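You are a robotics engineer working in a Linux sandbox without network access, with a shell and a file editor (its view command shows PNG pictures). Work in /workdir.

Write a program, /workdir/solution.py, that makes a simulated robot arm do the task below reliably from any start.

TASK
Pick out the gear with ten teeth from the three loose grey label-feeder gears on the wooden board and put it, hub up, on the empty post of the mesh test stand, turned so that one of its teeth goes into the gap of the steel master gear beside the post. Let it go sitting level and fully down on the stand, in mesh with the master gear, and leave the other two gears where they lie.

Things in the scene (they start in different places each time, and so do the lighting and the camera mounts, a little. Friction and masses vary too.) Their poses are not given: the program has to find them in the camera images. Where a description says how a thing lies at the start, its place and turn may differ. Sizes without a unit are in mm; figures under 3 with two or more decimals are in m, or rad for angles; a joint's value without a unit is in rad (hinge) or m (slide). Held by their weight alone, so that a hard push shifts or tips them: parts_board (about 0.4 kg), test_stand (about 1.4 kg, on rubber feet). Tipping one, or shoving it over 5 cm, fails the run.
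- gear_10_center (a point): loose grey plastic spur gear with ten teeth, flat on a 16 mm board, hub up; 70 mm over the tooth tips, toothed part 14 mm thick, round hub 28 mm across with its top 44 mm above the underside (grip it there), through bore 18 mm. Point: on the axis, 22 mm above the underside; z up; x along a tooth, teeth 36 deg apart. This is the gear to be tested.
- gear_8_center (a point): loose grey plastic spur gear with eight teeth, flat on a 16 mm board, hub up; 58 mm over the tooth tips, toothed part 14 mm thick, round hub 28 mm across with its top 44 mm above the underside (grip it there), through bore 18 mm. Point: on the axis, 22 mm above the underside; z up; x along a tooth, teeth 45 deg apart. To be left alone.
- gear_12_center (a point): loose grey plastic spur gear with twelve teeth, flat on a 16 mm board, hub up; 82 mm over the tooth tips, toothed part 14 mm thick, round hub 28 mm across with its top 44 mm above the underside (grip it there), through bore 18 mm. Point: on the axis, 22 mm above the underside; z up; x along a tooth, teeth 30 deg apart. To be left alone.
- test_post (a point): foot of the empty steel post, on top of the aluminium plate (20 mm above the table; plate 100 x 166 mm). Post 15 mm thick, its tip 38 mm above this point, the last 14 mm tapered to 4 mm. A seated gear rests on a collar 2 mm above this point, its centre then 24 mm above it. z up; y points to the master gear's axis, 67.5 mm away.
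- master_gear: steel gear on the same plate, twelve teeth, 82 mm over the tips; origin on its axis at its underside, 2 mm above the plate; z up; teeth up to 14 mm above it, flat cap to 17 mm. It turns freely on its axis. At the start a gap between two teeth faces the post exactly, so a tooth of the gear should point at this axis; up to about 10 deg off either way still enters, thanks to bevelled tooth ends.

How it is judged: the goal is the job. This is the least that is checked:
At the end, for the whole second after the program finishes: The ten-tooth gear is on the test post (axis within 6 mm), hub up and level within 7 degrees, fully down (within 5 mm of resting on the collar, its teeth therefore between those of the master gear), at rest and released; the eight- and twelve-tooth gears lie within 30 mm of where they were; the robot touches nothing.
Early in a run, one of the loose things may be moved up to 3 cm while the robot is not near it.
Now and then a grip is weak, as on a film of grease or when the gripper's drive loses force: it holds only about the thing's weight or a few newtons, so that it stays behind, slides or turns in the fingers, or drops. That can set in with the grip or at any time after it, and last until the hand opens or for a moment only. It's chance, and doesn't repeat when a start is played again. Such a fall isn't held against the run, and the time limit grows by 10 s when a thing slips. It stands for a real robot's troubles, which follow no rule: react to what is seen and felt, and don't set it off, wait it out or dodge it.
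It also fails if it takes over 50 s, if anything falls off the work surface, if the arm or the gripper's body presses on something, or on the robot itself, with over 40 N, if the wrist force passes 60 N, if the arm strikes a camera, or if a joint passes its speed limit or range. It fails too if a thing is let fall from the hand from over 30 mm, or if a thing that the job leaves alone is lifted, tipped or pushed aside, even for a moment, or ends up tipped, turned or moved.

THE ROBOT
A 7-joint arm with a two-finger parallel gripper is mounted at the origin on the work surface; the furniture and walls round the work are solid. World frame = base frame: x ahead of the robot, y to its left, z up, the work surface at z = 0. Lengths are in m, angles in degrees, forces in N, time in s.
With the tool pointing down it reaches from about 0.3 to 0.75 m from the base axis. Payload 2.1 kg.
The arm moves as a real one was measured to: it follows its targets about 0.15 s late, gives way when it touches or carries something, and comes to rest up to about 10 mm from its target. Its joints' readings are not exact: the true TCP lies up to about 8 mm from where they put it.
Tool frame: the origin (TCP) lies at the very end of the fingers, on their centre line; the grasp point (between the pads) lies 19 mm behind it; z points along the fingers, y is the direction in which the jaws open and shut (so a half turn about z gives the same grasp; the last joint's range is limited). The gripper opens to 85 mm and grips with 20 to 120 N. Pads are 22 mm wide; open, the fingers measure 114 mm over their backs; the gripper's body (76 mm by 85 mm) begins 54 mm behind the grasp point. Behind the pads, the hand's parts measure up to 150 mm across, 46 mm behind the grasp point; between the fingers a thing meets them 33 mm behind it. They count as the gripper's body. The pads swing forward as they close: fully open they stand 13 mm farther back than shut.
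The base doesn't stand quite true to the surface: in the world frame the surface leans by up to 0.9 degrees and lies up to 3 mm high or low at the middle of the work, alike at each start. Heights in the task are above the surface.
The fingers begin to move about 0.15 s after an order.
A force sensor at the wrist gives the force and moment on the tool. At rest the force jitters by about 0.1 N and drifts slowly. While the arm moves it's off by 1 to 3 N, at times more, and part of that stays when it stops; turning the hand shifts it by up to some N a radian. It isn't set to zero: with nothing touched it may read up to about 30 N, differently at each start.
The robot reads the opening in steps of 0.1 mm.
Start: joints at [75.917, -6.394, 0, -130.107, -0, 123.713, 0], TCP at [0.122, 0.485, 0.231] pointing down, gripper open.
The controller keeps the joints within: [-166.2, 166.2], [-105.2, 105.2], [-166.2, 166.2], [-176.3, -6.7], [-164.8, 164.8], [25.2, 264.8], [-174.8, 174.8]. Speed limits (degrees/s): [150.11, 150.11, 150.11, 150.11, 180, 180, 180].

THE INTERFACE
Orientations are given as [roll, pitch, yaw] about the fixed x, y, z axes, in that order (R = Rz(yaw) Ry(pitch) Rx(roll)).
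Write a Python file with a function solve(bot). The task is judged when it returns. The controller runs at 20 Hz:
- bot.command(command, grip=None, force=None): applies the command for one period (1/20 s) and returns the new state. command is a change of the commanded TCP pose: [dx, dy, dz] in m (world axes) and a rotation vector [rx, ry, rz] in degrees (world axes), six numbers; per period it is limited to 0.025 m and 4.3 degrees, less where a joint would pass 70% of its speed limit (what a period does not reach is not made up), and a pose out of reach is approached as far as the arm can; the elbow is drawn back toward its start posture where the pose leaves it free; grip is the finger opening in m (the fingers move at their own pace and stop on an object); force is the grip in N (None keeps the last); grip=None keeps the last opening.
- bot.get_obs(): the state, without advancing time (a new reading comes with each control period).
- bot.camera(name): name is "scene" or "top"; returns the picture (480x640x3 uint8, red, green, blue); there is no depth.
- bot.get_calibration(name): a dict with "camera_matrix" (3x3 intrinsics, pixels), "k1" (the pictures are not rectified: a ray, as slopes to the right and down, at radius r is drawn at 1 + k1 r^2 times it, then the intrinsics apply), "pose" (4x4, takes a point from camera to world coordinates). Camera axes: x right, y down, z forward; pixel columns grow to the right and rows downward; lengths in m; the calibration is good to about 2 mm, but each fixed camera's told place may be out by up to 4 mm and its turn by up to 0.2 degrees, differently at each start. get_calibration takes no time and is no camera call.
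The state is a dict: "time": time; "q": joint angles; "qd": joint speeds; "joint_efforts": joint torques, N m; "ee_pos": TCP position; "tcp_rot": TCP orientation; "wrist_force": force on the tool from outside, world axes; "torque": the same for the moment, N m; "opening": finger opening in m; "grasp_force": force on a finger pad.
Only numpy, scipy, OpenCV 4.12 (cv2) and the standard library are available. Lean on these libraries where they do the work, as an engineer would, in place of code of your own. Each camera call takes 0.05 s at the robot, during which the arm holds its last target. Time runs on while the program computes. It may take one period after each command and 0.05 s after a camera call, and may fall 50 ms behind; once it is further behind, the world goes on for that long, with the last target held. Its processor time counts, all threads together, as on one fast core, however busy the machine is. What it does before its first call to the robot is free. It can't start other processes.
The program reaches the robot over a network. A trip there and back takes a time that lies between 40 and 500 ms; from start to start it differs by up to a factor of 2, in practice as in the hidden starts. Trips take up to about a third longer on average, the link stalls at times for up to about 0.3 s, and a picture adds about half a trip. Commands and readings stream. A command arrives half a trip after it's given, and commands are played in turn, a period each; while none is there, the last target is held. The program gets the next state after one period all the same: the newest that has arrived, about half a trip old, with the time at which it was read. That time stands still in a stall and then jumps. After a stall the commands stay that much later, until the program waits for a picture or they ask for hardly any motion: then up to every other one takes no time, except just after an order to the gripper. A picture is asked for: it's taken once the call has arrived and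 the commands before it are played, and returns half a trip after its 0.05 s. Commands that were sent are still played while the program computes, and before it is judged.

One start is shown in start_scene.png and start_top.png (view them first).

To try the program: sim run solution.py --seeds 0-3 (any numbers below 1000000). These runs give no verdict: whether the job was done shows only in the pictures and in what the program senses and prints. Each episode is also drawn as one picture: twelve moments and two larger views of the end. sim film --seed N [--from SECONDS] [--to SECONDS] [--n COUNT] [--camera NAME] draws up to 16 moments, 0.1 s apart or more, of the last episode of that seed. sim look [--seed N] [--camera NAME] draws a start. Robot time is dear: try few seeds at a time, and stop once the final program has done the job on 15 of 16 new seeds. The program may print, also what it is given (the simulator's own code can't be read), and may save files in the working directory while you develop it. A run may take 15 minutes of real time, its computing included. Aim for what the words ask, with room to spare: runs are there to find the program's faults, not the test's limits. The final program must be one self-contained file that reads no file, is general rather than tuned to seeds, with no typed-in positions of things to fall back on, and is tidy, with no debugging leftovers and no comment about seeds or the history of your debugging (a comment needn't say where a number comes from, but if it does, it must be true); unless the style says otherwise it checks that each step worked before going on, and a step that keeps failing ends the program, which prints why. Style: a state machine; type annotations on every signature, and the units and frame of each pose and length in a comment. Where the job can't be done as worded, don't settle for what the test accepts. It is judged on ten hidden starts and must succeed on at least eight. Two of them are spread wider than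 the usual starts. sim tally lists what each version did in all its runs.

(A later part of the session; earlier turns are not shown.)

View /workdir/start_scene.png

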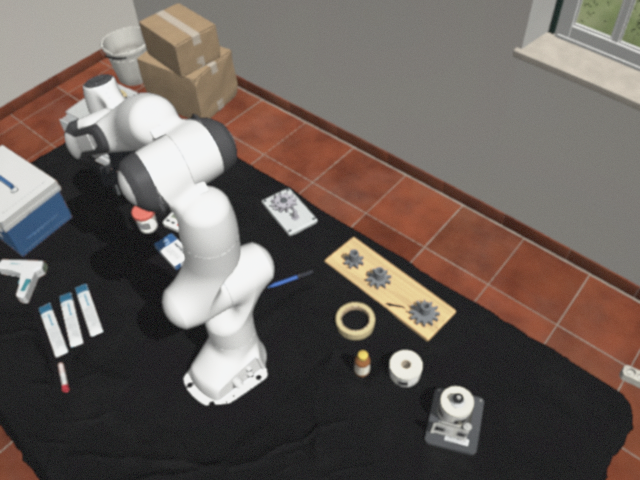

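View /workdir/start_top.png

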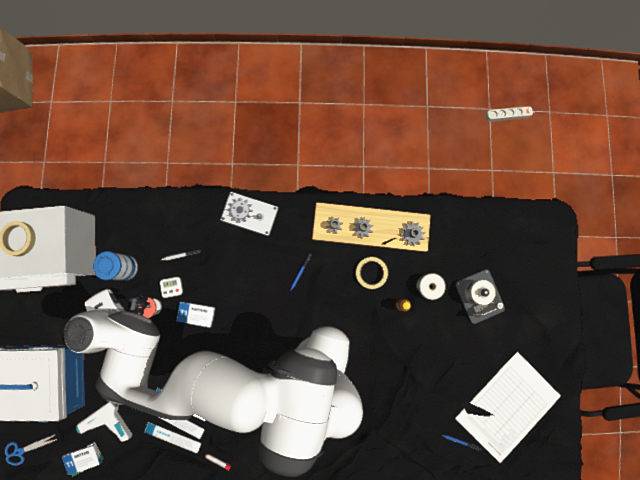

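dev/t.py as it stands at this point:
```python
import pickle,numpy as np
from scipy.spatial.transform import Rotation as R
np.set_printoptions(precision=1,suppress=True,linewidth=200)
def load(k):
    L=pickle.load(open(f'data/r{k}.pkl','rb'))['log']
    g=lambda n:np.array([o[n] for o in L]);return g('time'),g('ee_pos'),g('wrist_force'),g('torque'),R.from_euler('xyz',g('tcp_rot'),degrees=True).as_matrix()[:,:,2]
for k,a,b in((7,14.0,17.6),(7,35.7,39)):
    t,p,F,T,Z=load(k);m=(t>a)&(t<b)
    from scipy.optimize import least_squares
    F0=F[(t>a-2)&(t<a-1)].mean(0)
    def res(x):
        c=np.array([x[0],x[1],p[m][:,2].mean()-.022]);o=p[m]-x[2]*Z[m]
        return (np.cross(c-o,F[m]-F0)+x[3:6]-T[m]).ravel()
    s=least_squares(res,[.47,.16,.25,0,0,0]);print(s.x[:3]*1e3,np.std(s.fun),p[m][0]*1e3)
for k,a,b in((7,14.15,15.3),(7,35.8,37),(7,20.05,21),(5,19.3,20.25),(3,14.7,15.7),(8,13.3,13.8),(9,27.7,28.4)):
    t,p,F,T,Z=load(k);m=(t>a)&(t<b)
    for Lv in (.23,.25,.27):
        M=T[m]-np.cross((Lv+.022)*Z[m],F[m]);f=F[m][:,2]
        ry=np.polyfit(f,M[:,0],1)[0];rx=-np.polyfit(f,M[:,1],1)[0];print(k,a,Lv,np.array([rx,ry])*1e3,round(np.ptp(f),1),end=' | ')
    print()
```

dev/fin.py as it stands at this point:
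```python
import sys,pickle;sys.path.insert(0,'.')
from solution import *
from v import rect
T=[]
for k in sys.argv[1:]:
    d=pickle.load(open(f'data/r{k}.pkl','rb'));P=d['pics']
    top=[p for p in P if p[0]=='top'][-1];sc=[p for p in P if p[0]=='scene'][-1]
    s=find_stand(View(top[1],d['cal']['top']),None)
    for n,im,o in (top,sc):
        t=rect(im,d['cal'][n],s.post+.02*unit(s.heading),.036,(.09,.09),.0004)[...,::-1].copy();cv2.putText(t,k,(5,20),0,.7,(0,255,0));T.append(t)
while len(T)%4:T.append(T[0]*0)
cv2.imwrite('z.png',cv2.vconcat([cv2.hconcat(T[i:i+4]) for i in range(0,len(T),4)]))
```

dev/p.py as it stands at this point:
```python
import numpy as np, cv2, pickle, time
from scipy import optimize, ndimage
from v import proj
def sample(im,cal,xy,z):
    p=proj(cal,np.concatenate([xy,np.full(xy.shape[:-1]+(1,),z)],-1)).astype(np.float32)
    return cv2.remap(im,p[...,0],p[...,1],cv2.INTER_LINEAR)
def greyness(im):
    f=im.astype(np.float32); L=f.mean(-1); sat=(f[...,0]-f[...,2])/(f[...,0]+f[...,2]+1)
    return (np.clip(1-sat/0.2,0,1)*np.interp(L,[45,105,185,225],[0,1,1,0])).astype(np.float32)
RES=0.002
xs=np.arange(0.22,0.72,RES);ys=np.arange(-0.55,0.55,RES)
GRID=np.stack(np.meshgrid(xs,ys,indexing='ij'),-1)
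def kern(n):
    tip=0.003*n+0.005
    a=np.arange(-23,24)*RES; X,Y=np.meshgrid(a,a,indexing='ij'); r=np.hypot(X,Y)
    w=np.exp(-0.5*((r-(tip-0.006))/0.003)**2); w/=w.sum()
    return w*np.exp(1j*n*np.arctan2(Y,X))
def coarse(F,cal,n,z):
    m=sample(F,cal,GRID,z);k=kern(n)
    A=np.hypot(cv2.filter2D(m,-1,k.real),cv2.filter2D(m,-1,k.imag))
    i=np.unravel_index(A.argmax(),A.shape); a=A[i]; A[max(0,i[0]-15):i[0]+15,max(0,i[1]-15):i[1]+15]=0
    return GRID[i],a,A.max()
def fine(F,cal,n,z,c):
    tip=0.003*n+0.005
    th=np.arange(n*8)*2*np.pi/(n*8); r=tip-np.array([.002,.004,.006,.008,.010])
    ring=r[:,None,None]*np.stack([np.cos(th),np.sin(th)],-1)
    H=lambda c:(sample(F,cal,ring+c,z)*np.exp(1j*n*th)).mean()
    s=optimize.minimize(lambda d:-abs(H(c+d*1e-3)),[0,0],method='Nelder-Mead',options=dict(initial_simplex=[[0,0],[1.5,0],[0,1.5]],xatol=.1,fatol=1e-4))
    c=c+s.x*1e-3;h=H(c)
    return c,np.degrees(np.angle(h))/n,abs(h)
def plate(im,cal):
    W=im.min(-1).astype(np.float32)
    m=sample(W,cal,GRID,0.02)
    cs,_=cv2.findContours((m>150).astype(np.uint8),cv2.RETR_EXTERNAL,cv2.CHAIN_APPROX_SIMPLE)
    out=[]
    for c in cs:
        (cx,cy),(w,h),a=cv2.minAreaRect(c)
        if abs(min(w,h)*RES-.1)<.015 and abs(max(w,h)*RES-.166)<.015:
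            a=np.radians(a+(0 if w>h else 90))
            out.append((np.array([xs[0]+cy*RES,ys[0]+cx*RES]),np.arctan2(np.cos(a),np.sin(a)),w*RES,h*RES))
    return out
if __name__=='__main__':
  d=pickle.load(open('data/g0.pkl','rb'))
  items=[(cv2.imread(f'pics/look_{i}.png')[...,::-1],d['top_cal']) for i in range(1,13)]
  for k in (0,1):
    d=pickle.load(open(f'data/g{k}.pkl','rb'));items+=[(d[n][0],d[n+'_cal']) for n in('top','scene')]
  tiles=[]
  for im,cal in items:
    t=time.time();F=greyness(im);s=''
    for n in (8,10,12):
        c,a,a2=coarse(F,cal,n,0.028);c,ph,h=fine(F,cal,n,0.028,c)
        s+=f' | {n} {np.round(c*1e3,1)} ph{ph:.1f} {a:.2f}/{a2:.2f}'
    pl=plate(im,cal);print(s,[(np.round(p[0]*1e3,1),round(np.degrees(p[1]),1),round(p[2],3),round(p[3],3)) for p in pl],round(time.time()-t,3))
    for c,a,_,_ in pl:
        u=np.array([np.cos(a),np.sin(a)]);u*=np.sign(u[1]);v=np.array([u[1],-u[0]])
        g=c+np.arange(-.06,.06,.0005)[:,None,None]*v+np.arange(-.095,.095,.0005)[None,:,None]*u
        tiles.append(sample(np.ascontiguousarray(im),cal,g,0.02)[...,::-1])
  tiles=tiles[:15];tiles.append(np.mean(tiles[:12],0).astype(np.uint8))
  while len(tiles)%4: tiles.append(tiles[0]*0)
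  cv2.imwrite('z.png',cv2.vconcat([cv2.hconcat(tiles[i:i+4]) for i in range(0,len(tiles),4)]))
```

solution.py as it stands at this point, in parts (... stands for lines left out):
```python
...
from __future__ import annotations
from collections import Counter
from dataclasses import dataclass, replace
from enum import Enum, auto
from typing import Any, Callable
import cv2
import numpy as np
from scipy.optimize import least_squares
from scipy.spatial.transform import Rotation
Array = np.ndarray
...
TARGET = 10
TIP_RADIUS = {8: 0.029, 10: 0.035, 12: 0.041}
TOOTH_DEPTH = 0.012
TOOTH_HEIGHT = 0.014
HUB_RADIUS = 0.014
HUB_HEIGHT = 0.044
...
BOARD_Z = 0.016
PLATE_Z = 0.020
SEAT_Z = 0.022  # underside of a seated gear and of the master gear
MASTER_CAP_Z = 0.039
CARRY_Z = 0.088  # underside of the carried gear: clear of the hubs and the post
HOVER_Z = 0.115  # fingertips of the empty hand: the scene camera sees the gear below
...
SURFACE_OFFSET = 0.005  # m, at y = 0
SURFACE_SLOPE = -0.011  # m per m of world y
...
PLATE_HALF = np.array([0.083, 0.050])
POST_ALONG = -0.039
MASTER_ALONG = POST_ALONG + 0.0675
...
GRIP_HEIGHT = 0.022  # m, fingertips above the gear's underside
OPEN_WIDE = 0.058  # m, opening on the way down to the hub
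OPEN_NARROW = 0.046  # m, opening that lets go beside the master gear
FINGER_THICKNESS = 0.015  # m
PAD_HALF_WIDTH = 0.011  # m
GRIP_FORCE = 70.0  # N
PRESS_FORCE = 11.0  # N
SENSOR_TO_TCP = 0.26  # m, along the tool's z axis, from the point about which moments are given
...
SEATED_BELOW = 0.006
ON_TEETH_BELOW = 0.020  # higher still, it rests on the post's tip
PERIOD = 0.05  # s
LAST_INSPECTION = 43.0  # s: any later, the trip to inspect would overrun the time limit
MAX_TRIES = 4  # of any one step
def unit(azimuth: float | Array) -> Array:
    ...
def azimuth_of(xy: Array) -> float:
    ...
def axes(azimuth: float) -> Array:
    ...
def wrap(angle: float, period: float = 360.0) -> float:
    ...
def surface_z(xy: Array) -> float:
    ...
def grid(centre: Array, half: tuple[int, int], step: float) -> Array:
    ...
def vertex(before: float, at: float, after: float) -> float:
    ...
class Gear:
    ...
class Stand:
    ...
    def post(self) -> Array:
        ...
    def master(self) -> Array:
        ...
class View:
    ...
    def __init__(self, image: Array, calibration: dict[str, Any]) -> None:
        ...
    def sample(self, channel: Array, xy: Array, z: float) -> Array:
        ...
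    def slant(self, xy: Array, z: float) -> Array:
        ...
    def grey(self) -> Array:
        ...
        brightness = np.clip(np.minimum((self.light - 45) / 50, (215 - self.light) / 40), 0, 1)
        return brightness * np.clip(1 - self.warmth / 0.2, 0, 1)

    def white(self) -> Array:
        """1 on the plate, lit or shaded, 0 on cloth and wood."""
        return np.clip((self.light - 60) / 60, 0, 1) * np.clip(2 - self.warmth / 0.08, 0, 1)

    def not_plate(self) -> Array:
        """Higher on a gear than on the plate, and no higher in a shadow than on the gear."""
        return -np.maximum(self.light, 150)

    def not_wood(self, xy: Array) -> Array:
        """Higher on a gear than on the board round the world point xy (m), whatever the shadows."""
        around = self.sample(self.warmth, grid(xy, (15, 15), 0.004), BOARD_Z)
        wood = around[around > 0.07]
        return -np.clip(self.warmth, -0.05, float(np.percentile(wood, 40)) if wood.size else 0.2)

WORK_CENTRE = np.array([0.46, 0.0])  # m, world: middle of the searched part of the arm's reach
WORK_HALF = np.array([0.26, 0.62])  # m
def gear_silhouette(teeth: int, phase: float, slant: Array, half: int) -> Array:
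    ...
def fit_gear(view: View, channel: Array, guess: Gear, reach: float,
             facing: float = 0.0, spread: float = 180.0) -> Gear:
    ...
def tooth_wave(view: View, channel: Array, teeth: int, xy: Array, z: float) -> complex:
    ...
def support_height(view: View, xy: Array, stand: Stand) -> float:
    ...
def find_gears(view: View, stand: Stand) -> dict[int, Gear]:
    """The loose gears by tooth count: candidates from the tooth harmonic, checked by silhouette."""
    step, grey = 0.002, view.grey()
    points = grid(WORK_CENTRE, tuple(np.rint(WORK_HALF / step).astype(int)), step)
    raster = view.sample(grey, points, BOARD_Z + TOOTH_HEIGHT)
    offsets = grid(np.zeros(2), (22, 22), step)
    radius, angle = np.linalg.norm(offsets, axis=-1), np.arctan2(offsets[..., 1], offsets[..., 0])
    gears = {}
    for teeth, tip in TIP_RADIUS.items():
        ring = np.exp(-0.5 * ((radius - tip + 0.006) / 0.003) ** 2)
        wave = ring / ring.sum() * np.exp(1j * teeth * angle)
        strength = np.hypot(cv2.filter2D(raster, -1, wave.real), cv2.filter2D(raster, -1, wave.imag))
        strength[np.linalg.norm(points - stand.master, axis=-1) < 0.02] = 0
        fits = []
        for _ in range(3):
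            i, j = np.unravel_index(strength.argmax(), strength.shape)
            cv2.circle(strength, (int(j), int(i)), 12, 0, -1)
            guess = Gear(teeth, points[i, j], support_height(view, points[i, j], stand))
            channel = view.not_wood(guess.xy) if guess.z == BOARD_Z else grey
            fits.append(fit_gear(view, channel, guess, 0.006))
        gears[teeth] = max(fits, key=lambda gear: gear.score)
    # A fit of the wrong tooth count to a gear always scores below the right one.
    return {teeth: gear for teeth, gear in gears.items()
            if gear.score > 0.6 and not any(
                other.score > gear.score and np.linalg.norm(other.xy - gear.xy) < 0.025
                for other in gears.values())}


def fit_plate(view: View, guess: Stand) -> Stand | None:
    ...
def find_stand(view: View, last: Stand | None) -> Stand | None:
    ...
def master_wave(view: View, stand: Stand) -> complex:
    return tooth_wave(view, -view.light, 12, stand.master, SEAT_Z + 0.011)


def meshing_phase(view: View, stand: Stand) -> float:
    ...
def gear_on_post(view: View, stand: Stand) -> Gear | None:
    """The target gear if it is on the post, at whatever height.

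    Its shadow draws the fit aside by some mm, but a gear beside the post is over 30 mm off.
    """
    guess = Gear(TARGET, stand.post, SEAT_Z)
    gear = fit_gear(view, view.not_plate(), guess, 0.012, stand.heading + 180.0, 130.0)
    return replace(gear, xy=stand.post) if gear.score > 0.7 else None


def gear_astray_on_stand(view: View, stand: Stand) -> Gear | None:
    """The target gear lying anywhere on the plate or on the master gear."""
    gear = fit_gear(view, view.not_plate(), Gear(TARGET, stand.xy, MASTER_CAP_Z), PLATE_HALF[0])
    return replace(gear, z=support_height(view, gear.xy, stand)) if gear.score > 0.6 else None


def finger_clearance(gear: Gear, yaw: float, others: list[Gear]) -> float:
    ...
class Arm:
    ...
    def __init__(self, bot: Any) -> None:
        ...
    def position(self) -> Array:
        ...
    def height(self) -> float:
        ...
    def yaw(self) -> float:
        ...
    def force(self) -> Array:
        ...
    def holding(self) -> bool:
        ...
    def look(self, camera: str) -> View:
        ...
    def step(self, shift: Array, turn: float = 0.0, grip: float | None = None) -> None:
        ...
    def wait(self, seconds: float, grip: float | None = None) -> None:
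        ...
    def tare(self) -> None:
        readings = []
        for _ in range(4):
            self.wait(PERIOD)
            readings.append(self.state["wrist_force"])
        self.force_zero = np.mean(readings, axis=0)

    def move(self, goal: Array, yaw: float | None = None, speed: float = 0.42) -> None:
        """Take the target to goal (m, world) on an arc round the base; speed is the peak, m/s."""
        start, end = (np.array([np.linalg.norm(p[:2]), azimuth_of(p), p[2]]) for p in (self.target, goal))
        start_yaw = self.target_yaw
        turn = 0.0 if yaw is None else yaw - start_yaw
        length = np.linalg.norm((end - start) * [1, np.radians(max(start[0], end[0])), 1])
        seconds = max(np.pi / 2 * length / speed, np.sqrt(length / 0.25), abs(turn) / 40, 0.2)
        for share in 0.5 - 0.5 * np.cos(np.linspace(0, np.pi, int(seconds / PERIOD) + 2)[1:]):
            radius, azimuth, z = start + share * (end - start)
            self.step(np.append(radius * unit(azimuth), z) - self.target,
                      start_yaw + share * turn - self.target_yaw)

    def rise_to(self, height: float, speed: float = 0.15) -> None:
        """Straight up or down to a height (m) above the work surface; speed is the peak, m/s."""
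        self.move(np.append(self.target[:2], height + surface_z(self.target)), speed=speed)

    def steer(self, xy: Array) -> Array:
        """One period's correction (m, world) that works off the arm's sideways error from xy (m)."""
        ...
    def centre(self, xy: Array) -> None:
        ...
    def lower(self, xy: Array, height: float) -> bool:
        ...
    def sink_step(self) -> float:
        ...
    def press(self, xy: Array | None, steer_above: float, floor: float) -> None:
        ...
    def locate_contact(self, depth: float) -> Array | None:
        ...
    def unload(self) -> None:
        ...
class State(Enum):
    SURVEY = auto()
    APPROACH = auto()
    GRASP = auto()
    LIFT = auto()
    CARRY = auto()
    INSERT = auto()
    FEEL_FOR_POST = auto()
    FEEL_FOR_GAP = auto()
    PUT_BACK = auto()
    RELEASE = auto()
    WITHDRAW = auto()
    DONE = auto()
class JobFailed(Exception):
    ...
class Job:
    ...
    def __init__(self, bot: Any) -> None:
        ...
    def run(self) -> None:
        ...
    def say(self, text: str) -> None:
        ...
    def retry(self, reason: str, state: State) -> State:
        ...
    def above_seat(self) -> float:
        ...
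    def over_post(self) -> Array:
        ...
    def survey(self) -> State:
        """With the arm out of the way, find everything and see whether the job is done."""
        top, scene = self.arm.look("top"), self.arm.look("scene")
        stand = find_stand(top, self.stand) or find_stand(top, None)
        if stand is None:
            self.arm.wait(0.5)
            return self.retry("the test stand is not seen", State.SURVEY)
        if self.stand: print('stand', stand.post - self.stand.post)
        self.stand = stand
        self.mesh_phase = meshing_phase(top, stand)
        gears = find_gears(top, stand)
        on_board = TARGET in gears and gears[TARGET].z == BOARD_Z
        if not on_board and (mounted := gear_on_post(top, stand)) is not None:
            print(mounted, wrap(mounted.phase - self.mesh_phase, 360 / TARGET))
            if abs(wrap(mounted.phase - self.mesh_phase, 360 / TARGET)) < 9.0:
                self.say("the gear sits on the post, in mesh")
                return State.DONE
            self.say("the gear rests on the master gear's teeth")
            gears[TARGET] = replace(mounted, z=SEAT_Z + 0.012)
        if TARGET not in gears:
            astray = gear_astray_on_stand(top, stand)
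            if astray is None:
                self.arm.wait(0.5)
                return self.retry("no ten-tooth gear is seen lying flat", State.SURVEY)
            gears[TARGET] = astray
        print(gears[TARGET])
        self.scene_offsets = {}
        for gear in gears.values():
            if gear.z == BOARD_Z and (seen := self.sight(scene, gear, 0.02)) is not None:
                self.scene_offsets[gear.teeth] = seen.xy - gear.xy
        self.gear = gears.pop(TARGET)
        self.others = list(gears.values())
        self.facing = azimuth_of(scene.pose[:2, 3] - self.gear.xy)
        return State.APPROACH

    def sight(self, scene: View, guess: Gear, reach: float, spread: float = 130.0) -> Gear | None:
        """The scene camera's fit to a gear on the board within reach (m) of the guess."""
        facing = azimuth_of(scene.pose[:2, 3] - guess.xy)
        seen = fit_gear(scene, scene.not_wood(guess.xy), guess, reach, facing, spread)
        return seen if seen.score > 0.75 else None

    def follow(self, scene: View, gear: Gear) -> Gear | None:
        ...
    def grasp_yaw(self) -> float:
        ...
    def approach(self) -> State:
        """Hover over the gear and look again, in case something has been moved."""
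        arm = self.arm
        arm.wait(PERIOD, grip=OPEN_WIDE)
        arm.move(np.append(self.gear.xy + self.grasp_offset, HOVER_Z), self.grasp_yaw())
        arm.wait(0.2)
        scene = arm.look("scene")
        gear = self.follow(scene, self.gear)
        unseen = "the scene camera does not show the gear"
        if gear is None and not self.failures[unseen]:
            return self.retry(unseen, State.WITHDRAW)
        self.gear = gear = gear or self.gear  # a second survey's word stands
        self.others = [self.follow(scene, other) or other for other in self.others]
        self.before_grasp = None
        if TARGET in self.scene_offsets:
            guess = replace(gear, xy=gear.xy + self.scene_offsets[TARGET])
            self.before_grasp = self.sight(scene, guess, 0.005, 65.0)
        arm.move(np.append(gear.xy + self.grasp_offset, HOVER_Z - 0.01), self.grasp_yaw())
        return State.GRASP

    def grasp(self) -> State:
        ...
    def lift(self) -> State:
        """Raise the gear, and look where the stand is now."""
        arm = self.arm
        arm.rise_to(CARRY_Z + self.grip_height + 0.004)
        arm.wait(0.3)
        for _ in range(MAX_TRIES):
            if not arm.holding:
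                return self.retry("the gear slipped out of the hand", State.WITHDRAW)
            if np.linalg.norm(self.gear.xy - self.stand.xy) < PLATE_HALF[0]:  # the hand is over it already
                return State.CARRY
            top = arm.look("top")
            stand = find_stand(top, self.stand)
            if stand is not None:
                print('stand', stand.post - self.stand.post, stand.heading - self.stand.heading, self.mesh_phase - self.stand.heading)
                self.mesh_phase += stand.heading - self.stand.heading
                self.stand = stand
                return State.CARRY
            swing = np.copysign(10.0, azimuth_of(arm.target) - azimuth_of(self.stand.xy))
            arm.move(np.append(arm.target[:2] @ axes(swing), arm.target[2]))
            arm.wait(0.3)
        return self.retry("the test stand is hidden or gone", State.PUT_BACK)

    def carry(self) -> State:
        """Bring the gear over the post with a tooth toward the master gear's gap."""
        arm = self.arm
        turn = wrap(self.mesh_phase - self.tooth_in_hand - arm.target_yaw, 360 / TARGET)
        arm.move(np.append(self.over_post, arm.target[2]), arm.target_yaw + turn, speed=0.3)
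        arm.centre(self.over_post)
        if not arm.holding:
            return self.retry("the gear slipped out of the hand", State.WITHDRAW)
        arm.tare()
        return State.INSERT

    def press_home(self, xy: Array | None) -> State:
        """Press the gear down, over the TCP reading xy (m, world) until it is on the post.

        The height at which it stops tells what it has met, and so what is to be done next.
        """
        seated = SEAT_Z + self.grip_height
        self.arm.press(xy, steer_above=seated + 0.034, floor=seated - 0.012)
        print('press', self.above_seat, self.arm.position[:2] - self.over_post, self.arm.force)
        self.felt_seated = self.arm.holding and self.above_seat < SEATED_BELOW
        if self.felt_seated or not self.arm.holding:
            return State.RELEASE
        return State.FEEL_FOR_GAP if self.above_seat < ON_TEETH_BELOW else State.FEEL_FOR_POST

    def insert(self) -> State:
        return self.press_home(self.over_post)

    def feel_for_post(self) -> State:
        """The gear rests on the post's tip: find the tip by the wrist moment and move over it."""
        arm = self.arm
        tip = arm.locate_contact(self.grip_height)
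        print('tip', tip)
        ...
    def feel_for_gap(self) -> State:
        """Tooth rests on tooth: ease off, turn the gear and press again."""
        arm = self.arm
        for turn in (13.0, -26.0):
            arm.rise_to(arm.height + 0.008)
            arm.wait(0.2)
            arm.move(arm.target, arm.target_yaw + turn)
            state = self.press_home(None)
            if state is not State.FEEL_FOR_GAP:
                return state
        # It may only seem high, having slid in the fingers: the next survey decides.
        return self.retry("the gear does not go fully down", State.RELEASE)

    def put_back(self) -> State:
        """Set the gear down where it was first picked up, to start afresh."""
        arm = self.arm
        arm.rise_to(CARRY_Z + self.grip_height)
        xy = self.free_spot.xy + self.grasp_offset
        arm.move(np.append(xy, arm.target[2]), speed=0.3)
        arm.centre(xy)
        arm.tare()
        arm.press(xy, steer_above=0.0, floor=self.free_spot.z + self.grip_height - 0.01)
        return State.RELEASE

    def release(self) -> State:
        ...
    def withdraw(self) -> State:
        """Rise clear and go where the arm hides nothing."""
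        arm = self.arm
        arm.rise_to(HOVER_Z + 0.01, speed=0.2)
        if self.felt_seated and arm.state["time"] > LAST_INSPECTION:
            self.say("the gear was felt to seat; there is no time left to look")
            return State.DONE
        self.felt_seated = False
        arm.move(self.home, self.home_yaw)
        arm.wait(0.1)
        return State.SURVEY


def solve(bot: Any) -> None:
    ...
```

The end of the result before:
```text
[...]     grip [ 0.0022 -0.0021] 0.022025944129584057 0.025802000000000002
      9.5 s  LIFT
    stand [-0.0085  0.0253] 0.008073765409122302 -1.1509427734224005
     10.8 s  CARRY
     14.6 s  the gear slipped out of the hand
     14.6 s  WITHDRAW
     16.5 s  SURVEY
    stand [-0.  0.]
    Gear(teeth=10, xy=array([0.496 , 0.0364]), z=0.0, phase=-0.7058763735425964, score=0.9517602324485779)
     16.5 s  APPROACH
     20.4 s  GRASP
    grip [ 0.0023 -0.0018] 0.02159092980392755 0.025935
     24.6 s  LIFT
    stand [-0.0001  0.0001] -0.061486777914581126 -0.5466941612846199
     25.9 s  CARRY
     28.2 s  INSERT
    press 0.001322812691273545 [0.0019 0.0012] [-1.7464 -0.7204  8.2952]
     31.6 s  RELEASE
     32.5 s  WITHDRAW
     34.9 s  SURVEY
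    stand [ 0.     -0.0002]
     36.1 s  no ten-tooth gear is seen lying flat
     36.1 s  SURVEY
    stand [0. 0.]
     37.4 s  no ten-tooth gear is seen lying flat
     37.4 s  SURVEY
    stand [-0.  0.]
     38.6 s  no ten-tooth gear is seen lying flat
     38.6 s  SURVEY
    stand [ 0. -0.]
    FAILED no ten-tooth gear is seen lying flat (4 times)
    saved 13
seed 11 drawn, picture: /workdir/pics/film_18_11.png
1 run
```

```bash
cd /workdir; python3 dev/fin.py 10 11 12 13; cat > dev/t.py <<'E'
import sys,pickle,time;sys.path.insert(0,'.')
from solution import *
def sc(v):
    s=find_stand(v,None);o=[]
    for ch in (v.not_plate(),-np.maximum(v.light,170),-v.light,v.grey()):
        g=fit_gear(v,ch,Gear(10,s.post,SEAT_Z),.012,s.heading+180,130.)
        o.append((round(g.score,2),np.round((g.xy-s.post)*1e3),round(wrap(g.phase-meshing_phase(v,s),36))))
    return o
for k in (3,4,5,6,8,9,10,11,12,13):
    d=pickle.load(open(f'data/r{k}.pkl','rb'));print(k,sc(View([p for p in d['pics'] if p[0]=='top'][-1][1],d['cal']['top'])))
E
python3 dev/t.py | sed 's/array//g'
```

View /workdir/z.png

```text
3 [(0.96, ([-1.,  1.]), 0), (0.95, ([-1.,  1.]), 0), (0.95, ([-1.,  1.]), 0), (0.95, ([-1.,  1.]), 0)]
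4 [(0.92, ([1., 0.]), 0), (0.93, ([1., 0.]), 0), (0.91, ([1., 0.]), 0), (0.83, ([1., 0.]), 0)]
5 [(0.96, ([ 2., -1.]), -1), (0.97, ([ 2., -1.]), -1), (0.95, ([ 1., -1.]), -1), (0.96, ([ 2., -1.]), -1)]
6 [(0.82, ([ 0., -5.]), 0), (0.81, ([ 1., -4.]), 0), (0.82, ([ 0., -4.]), 1), (0.83, ([ 1., -6.]), 0)]
8 [(0.96, ([1., 3.]), -4), (0.97, ([1., 3.]), -4), (0.95, ([1., 3.]), -4), (0.93, ([1., 3.]), -4)]
9 [(0.97, ([-1.,  1.]), -7), (0.97, ([-1.,  1.]), -7), (0.95, ([-1.,  1.]), -6), (0.97, ([-0.,  1.]), -7)]
10 [(0.96, ([-0.,  2.]), 2), (0.96, ([-0.,  2.]), 2), (0.95, ([-0.,  2.]), 2), (0.95, ([-0.,  2.]), 2)]
11 [(0.93, ([-1.,  1.]), -3), (0.94, ([-1.,  1.]), -3), (0.92, ([-1.,  1.]), -3), (0.87, ([-2.,  1.]), -3)]
12 [(0.97, ([0., 0.]), 0), (0.98, ([0., 0.]), 0), (0.96, ([-0.,  0.]), 0), (0.96, ([0., 0.]), 0)]
13 [(0.62, ([-3., -1.]), 3), (0.6, ([-3., -1.]), 3), (0.79, ([-2.,  0.]), 1), (0.65, ([-9., -8.]), 0)]
```

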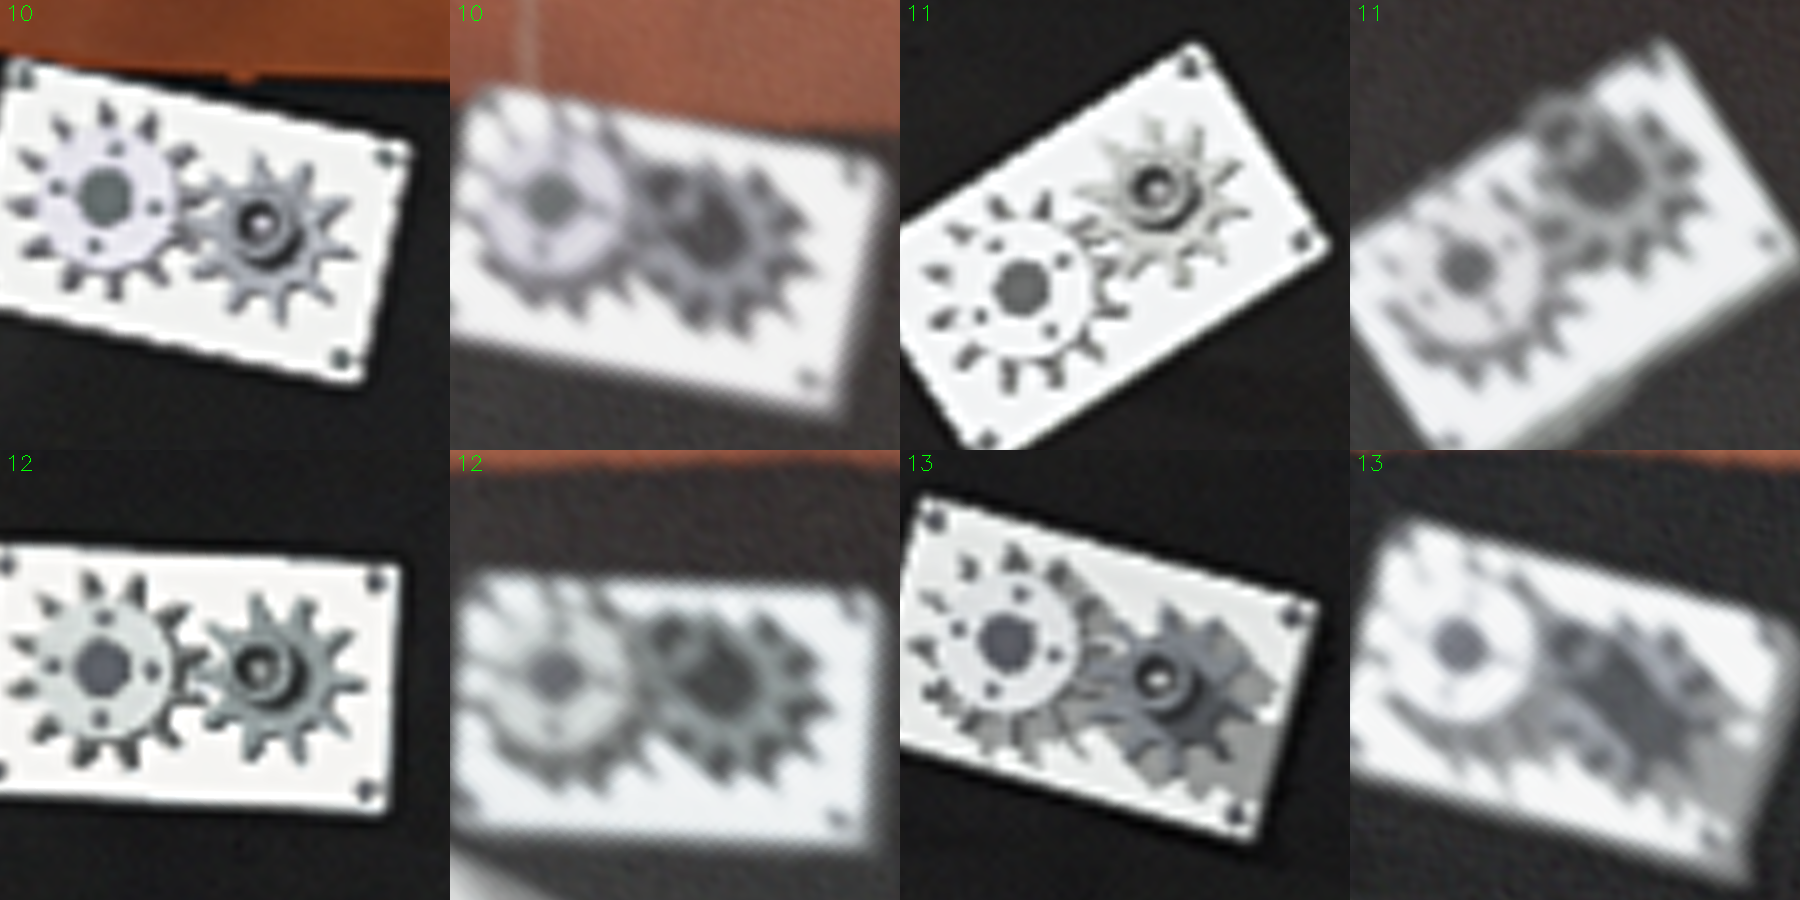

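```bash
cd /workdir; python3 - <<'E'
import re
s=open('solution.py').read()
def r(a,b):
    global s
    assert s.count(a)==1,(s.count(a),a)
    s=s.replace(a,b)
r('''    def not_plate(self) -> Array:
        """Higher on a gear than on the plate, and no higher in a shadow than on the gear."""
        return -np.maximum(self.light, 150)

''','')
s=s.replace("view.not_plate()","-view.light")
r("if gear.score > 0.7 else None\n\n\ndef gear_astray","if gear.score > 0.6 else None\n\n\ndef gear_astray")
r("if gear.score > 0.6 and not any(","if gear.score > 0.7 and not any(")
r("""        on_board = TARGET in gears and gears[TARGET].z == BOARD_Z
        if not on_board and (mounted := gear_on_post(top, stand)) is not None:
""","""        if (mounted := gear_on_post(top, stand)) is not None:
""")
r('''                self.say("the gear sits on the post, in mesh")
''','''                self.say("the gear sits on the post, in mesh")
                self.report_others(gears)
''')
r('''    def sight(self''','''    def report_others(self, gears: dict[int, Gear]) -> None:
        """Say how the gears that are to be left alone lie now, against how they lay at the grasp."""
        for before in self.others:
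            if (now := gears.get(before.teeth)) is None:
                self.say(f"the {before.teeth}-tooth gear is not seen")
            else:
                self.say(f"the {before.teeth}-tooth gear lies "
                         f"{1000 * np.linalg.norm(now.xy - before.xy):.1f} mm from where it was")

    def sight(self''')
s=re.sub(r"\n +(if self.stand: )?print\((?!f\").*","",s)
r('''        self.felt_seated = self.arm.holding and''','''        self.say(f"stopped {1000 * self.above_seat:.1f} mm above the seat")
        self.felt_seated = self.arm.holding and''')
a=s.index("    def move(self");b=s.index("    def rise_to(self")
s=s[:a]+'''    def trace(self, path: Callable[[float], Array], yaw: float | None, speed: float) -> None:
        """Take the target smoothly along path(0..1) (m, world) to a yaw (deg); speed is the peak, m/s."""
        start_yaw = self.target_yaw
        turn = 0.0 if yaw is None else yaw - start_yaw
        length = np.linalg.norm(np.diff([path(k / 10) for k in range(11)], axis=0), axis=1).sum()
        seconds = max(np.pi / 2 * length / speed, np.sqrt(length / 0.25), abs(turn) / 40, 0.2)
        for share in 0.5 - 0.5 * np.cos(np.linspace(0, np.pi, int(seconds / PERIOD) + 2)[1:]):
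            self.step(path(share) - self.target, start_yaw + share * turn - self.target_yaw)

    def move(self, goal: Array, yaw: float | None = None, speed: float = 0.3) -> None:
        """To goal (m, world) and yaw (deg) in a straight line; speed is the peak, m/s."""
        start = self.target
        self.trace(lambda share: start + share * (goal - start), yaw, speed)

    def swing(self, goal: Array, yaw: float) -> None:
        """To goal (m, world) and yaw (deg) on an arc that keeps its distance from the base."""
        start, end = (np.array([np.linalg.norm(p[:2]), azimuth_of(p), p[2]]) for p in (self.target, goal))

        def arc(share: float) -> Array:
            radius, azimuth, z = start + share * (end - start)
            return np.append(radius * unit(azimuth), z)

        self.trace(arc, yaw, 0.42)

'''+s[b:]
r("arm.move(np.append(self.gear.xy + self.grasp_offset, HOVER_Z)","arm.swing(np.append(self.gear.xy + self.grasp_offset, HOVER_Z)")
r("arm.move(self.home,","arm.swing(self.home,")
r("arm.target_yaw + turn, speed=0.3)","arm.target_yaw + turn)")
r("arm.move(np.append(xy, arm.target[2]), speed=0.3)","arm.move(np.append(xy, arm.target[2]))")
r("""            swing = np.copysign(10.0, azimuth_of(arm.target) - azimuth_of(self.stand.xy))
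            arm.move(np.append(arm.target[:2] @ axes(swing), arm.target[2]))
""","""            aside = np.copysign(0.07, arm.target[1] - self.stand.xy[1])  # m, world y: uncover the stand
            arm.move(arm.target + [0.0, aside, 0.0])
""")
r("""            top = arm.look("top")
            stand = find_stand(top, self.stand)
""","""            stand = find_stand(arm.look("top"), self.stand)
""")
r('''    def insert(self) -> State:
''','''    def insert(self) -> State:
        """Lower the gear onto the post."""
''')
open('solution.py','w').write(s)
E
sed -n '/^class Job:/,$p' solution.py; awk 'length>110' solution.py
cat >> dev/t.py <<'E'
d=pickle.load(open('data/g0.pkl','rb'))
print([sc(View(cv2.imread(f'pics/look_{i}.png')[...,::-1],d['top_cal']))[2][0] for i in range(1,13)])
E
sed -i 's/v.not_plate()/v.grey()/' dev/t.py; python3 dev/t.py | tail -1
```

```text
class Job:
    """The state machine: each state's method does its step, checks it and names the next state.

    Poses of things are in the world frame as the top camera tells it.
    """

    def __init__(self, bot: Any) -> None:
        self.arm = Arm(bot)
        self.home, self.home_yaw = self.arm.target.copy(), self.arm.yaw  # m, deg: clear of both views
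        self.failures: Counter[str] = Counter()
        self.stand: Stand | None = None
        self.mesh_phase = 0.0  # deg, azimuth that a tooth must have on the post
        self.gear = Gear(TARGET, np.zeros(2), 0.0)  # the target where it lies or was picked up
        self.others: list[Gear] = []
        self.scene_offsets: dict[int, Array] = {}  # m, world: scene camera's reading minus top camera's
        self.before_grasp: Gear | None = None  # the scene camera's fit to the teeth that face it
        self.facing = 0.0  # deg, azimuth from the gear to the scene camera
        self.free_spot: Gear | None = None  # where the target was first picked up
        self.grasp_offset = np.zeros(2)  # m, world: TCP reading minus the top camera's, as learned
        self.hand_offset = np.zeros(2)  # m, world: TCP reading minus the held gear's axis
        self.grip_height = GRIP_HEIGHT  # m, TCP above the held gear's underside
        self.tooth_in_hand = 0.0  # deg, azimuth of a tooth minus the tool's yaw
        self.probes = 0  # for the post, with this grip
        self.felt_seated = False

    def run(self) -> None:
        steps: dict[State, Callable[[], State]] = {
            State.SURVEY: self.survey, State.APPROACH: self.approach, State.GRASP: self.grasp,
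            State.LIFT: self.lift, State.CARRY: self.carry, State.INSERT: self.insert,
            State.FEEL_FOR_POST: self.feel_for_post, State.FEEL_FOR_GAP: self.feel_for_gap,
            State.PUT_BACK: self.put_back, State.RELEASE: self.release, State.WITHDRAW: self.withdraw,
        }
        state = State.SURVEY
        while state is not State.DONE:
            self.say(state.name)
            state = steps[state]()

    def say(self, text: str) -> None:
        print(f"{self.arm.state['time']:5.1f} s  {text}")

    def retry(self, reason: str, state: State) -> State:
        """Count a failure and go on with the state, unless this failure keeps coming."""
        self.failures[reason] += 1
        if self.failures[reason] >= MAX_TRIES:
            raise JobFailed(f"{reason} ({MAX_TRIES} times)")
        self.say(reason)
        return state

    @property
    def above_seat(self) -> float:
        """How far (m) the held gear is above its seated height."""
        return self.arm.height - self.grip_height - SEAT_Z

    @property
    def over_post(self) -> Array:
        """TCP reading (m, world xy) at which the held gear is on the post's axis."""
        return self.stand.post + self.hand_offset

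    def survey(self) -> State:
        """With the arm out of the way, find everything and see whether the job is done."""
        top, scene = self.arm.look("top"), self.arm.look("scene")
        stand = find_stand(top, self.stand) or find_stand(top, None)
        if stand is None:
            self.arm.wait(0.5)
            return self.retry("the test stand is not seen", State.SURVEY)
        self.stand = stand
        self.mesh_phase = meshing_phase(top, stand)
        gears = find_gears(top, stand)
        if (mounted := gear_on_post(top, stand)) is not None:
            if abs(wrap(mounted.phase - self.mesh_phase, 360 / TARGET)) < 9.0:
                self.say("the gear sits on the post, in mesh")
                self.report_others(gears)
                return State.DONE
            self.say("the gear rests on the master gear's teeth")
            gears[TARGET] = replace(mounted, z=SEAT_Z + 0.012)
        if TARGET not in gears:
            astray = gear_astray_on_stand(top, stand)
            if astray is None:
                self.arm.wait(0.5)
                return self.retry("no ten-tooth gear is seen lying flat", State.SURVEY)
            gears[TARGET] = astray
        self.scene_offsets = {}
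        for gear in gears.values():
            if gear.z == BOARD_Z and (seen := self.sight(scene, gear, 0.02)) is not None:
                self.scene_offsets[gear.teeth] = seen.xy - gear.xy
        self.gear = gears.pop(TARGET)
        self.others = list(gears.values())
        self.facing = azimuth_of(scene.pose[:2, 3] - self.gear.xy)
        return State.APPROACH

    def report_others(self, gears: dict[int, Gear]) -> None:
        """Say how the gears that are to be left alone lie now, against how they lay at the grasp."""
        for before in self.others:
            if (now := gears.get(before.teeth)) is None:
                self.say(f"the {before.teeth}-tooth gear is not seen")
            else:
                self.say(f"the {before.teeth}-tooth gear lies "
                         f"{1000 * np.linalg.norm(now.xy - before.xy):.1f} mm from where it was")

    def sight(self, scene: View, guess: Gear, reach: float, spread: float = 130.0) -> Gear | None:
        """The scene camera's fit to a gear on the board within reach (m) of the guess."""
        facing = azimuth_of(scene.pose[:2, 3] - guess.xy)
        seen = fit_gear(scene, scene.not_wood(guess.xy), guess, reach, facing, spread)
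        return seen if seen.score > 0.75 else None

    def follow(self, scene: View, gear: Gear) -> Gear | None:
        """The gear where the scene camera shows it now; None if it has left its place."""
        if gear.teeth not in self.scene_offsets:
            return gear
        offset = self.scene_offsets[gear.teeth]
        seen = self.sight(scene, replace(gear, xy=gear.xy + offset), 0.036)
        if seen is None:
            return None
        turned = abs(wrap(seen.phase - gear.phase, 360 / gear.teeth)) > 3.0
        return replace(gear, xy=seen.xy - offset, phase=seen.phase if turned else gear.phase)

    def grasp_yaw(self) -> float:
        """Tool yaw (deg): jaws across the scene camera's line of sight, as far as neighbours allow."""
        yaws = wrap(self.facing + 180.0) + np.array([0, 15, -15, 30, -30, 45, -45, 60, -60, 75])
        return float(max(yaws, key=lambda yaw: min(finger_clearance(self.gear, yaw, self.others), 0.006)))

    def approach(self) -> State:
        """Hover over the gear and look again, in case something has been moved."""
        arm = self.arm
        arm.wait(PERIOD, grip=OPEN_WIDE)
        arm.swing(np.append(self.gear.xy + self.grasp_offset, HOVER_Z), self.grasp_yaw())
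        arm.wait(0.2)
        scene = arm.look("scene")
        gear = self.follow(scene, self.gear)
        unseen = "the scene camera does not show the gear"
        if gear is None and not self.failures[unseen]:
            return self.retry(unseen, State.WITHDRAW)
        self.gear = gear = gear or self.gear  # a second survey's word stands
        self.others = [self.follow(scene, other) or other for other in self.others]
        self.before_grasp = None
        if TARGET in self.scene_offsets:
            guess = replace(gear, xy=gear.xy + self.scene_offsets[TARGET])
            self.before_grasp = self.sight(scene, guess, 0.005, 65.0)
        arm.move(np.append(gear.xy + self.grasp_offset, HOVER_Z - 0.01), self.grasp_yaw())
        return State.GRASP

    def grasp(self) -> State:
        """Close on the hub and note how the gear sits in the hand."""
        arm, gear = self.arm, self.gear
        xy = gear.xy + self.grasp_offset
        arm.centre(xy)
        arm.tare()
        if not arm.lower(xy, gear.z + GRIP_HEIGHT):
            if arm.height > gear.z + HUB_HEIGHT - 0.008:
                return self.retry("the fingers landed on top of something", State.WITHDRAW)
            gear = replace(gear, z=arm.height - TOOTH_HEIGHT + 0.004)  # open fingertips on the teeth
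            arm.rise_to(gear.z + GRIP_HEIGHT)
            arm.wait(0.3)
        arm.wait(0.8, grip=0.0)
        if not arm.holding or arm.state["grasp_force"] < GRIP_FORCE / 2:
            return self.retry("the fingers have no firm hold of the hub", State.RELEASE)
        xy, phase = gear.xy, gear.phase
        if self.before_grasp is not None:
            held = self.sight(arm.look("scene"), self.before_grasp, 0.014, 65.0)
            if held is not None:
                jaws = unit(arm.yaw + 90.0)
                xy = xy + jaws * (jaws @ (held.xy - self.before_grasp.xy))
                self.grasp_offset = jaws * (jaws @ (arm.position[:2] - xy))
        self.gear = replace(gear, xy=xy)
        if self.free_spot is None:
            self.free_spot = self.gear
        self.hand_offset = arm.position[:2] - xy
        self.grip_height = min(arm.height - gear.z, GRIP_HEIGHT + 0.001)
        self.probes = 0
        self.tooth_in_hand = phase - arm.yaw
        return State.LIFT

    def lift(self) -> State:
        """Raise the gear, and look where the stand is now."""
        arm = self.arm
        arm.rise_to(CARRY_Z + self.grip_height + 0.004)
        arm.wait(0.3)
        for _ in range(MAX_TRIES):
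            if not arm.holding:
                return self.retry("the gear slipped out of the hand", State.WITHDRAW)
            if np.linalg.norm(self.gear.xy - self.stand.xy) < PLATE_HALF[0]:  # the hand is over it already
                return State.CARRY
            stand = find_stand(arm.look("top"), self.stand)
            if stand is not None:
                self.mesh_phase += stand.heading - self.stand.heading
                self.stand = stand
                return State.CARRY
            aside = np.copysign(0.07, arm.target[1] - self.stand.xy[1])  # m, world y: uncover the stand
            arm.move(arm.target + [0.0, aside, 0.0])
            arm.wait(0.3)
        return self.retry("the test stand is hidden or gone", State.PUT_BACK)

    def carry(self) -> State:
        """Bring the gear over the post with a tooth toward the master gear's gap."""
        arm = self.arm
        turn = wrap(self.mesh_phase - self.tooth_in_hand - arm.target_yaw, 360 / TARGET)
        arm.move(np.append(self.over_post, arm.target[2]), arm.target_yaw + turn)
        arm.centre(self.over_post)
        if not arm.holding:
            return self.retry("the gear slipped out of the hand", State.WITHDRAW)
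        arm.tare()
        return State.INSERT

    def press_home(self, xy: Array | None) -> State:
        """Press the gear down, over the TCP reading xy (m, world) until it is on the post.

        The height at which it stops tells what it has met, and so what is to be done next.
        """
        seated = SEAT_Z + self.grip_height
        self.arm.press(xy, steer_above=seated + 0.034, floor=seated - 0.012)
        self.say(f"stopped {1000 * self.above_seat:.1f} mm above the seat")
        self.felt_seated = self.arm.holding and self.above_seat < SEATED_BELOW
        if self.felt_seated or not self.arm.holding:
            return State.RELEASE
        return State.FEEL_FOR_GAP if self.above_seat < ON_TEETH_BELOW else State.FEEL_FOR_POST

    def insert(self) -> State:
        """Lower the gear onto the post."""
        return self.press_home(self.over_post)

    def feel_for_post(self) -> State:
        """The gear rests on the post's tip: find the tip by the wrist moment and move over it."""
        arm = self.arm
        tip = arm.locate_contact(self.grip_height)
        self.probes += 1
        if tip is None or np.linalg.norm(tip) > TIP_RADIUS[TARGET] or self.probes > 2:
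            return self.retry("the bore does not find the post", State.PUT_BACK)
        self.hand_offset = arm.position[:2] + tip - self.stand.post
        arm.rise_to(max(arm.height + 0.012, SEAT_Z + self.grip_height + 0.05))
        arm.move(arm.target + np.append(tip, 0.0))
        arm.centre(self.over_post)
        arm.tare()
        return State.INSERT

    def feel_for_gap(self) -> State:
        """Tooth rests on tooth: ease off, turn the gear and press again."""
        arm = self.arm
        for turn in (13.0, -26.0):
            arm.rise_to(arm.height + 0.008)
            arm.wait(0.2)
            arm.move(arm.target, arm.target_yaw + turn)
            state = self.press_home(None)
            if state is not State.FEEL_FOR_GAP:
                return state
        # It may only seem high, having slid in the fingers: the next survey decides.
        return self.retry("the gear does not go fully down", State.RELEASE)

    def put_back(self) -> State:
        """Set the gear down where it was first picked up, to start afresh."""
        arm = self.arm
        arm.rise_to(CARRY_Z + self.grip_height)
        xy = self.free_spot.xy + self.grasp_offset
        arm.move(np.append(xy, arm.target[2]))
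        arm.centre(xy)
        arm.tare()
        arm.press(xy, steer_above=0.0, floor=self.free_spot.z + self.grip_height - 0.01)
        return State.RELEASE

    def release(self) -> State:
        """Let go of the gear where it rests."""
        arm = self.arm
        arm.unload()
        arm.wait(0.5, grip=OPEN_NARROW)
        if arm.state["opening"] < OPEN_NARROW - 0.005:
            return self.retry("the hand does not open", State.RELEASE)
        return State.WITHDRAW

    def withdraw(self) -> State:
        """Rise clear and go where the arm hides nothing."""
        arm = self.arm
        arm.rise_to(HOVER_Z + 0.01, speed=0.2)
        if self.felt_seated and arm.state["time"] > LAST_INSPECTION:
            self.say("the gear was felt to seat; there is no time left to look")
            return State.DONE
        self.felt_seated = False
        arm.swing(self.home, self.home_yaw)
        arm.wait(0.1)
        return State.SURVEY


def solve(bot: Any) -> None:
    try:
        Job(bot).run()
    except JobFailed as failure:
        print(f"Giving up: {failure}")
[0.29, 0.33, 0.3, 0.33, 0.29, 0.35, 0.28, 0.36, 0.29, 0.29, 0.33, 0.34]
```

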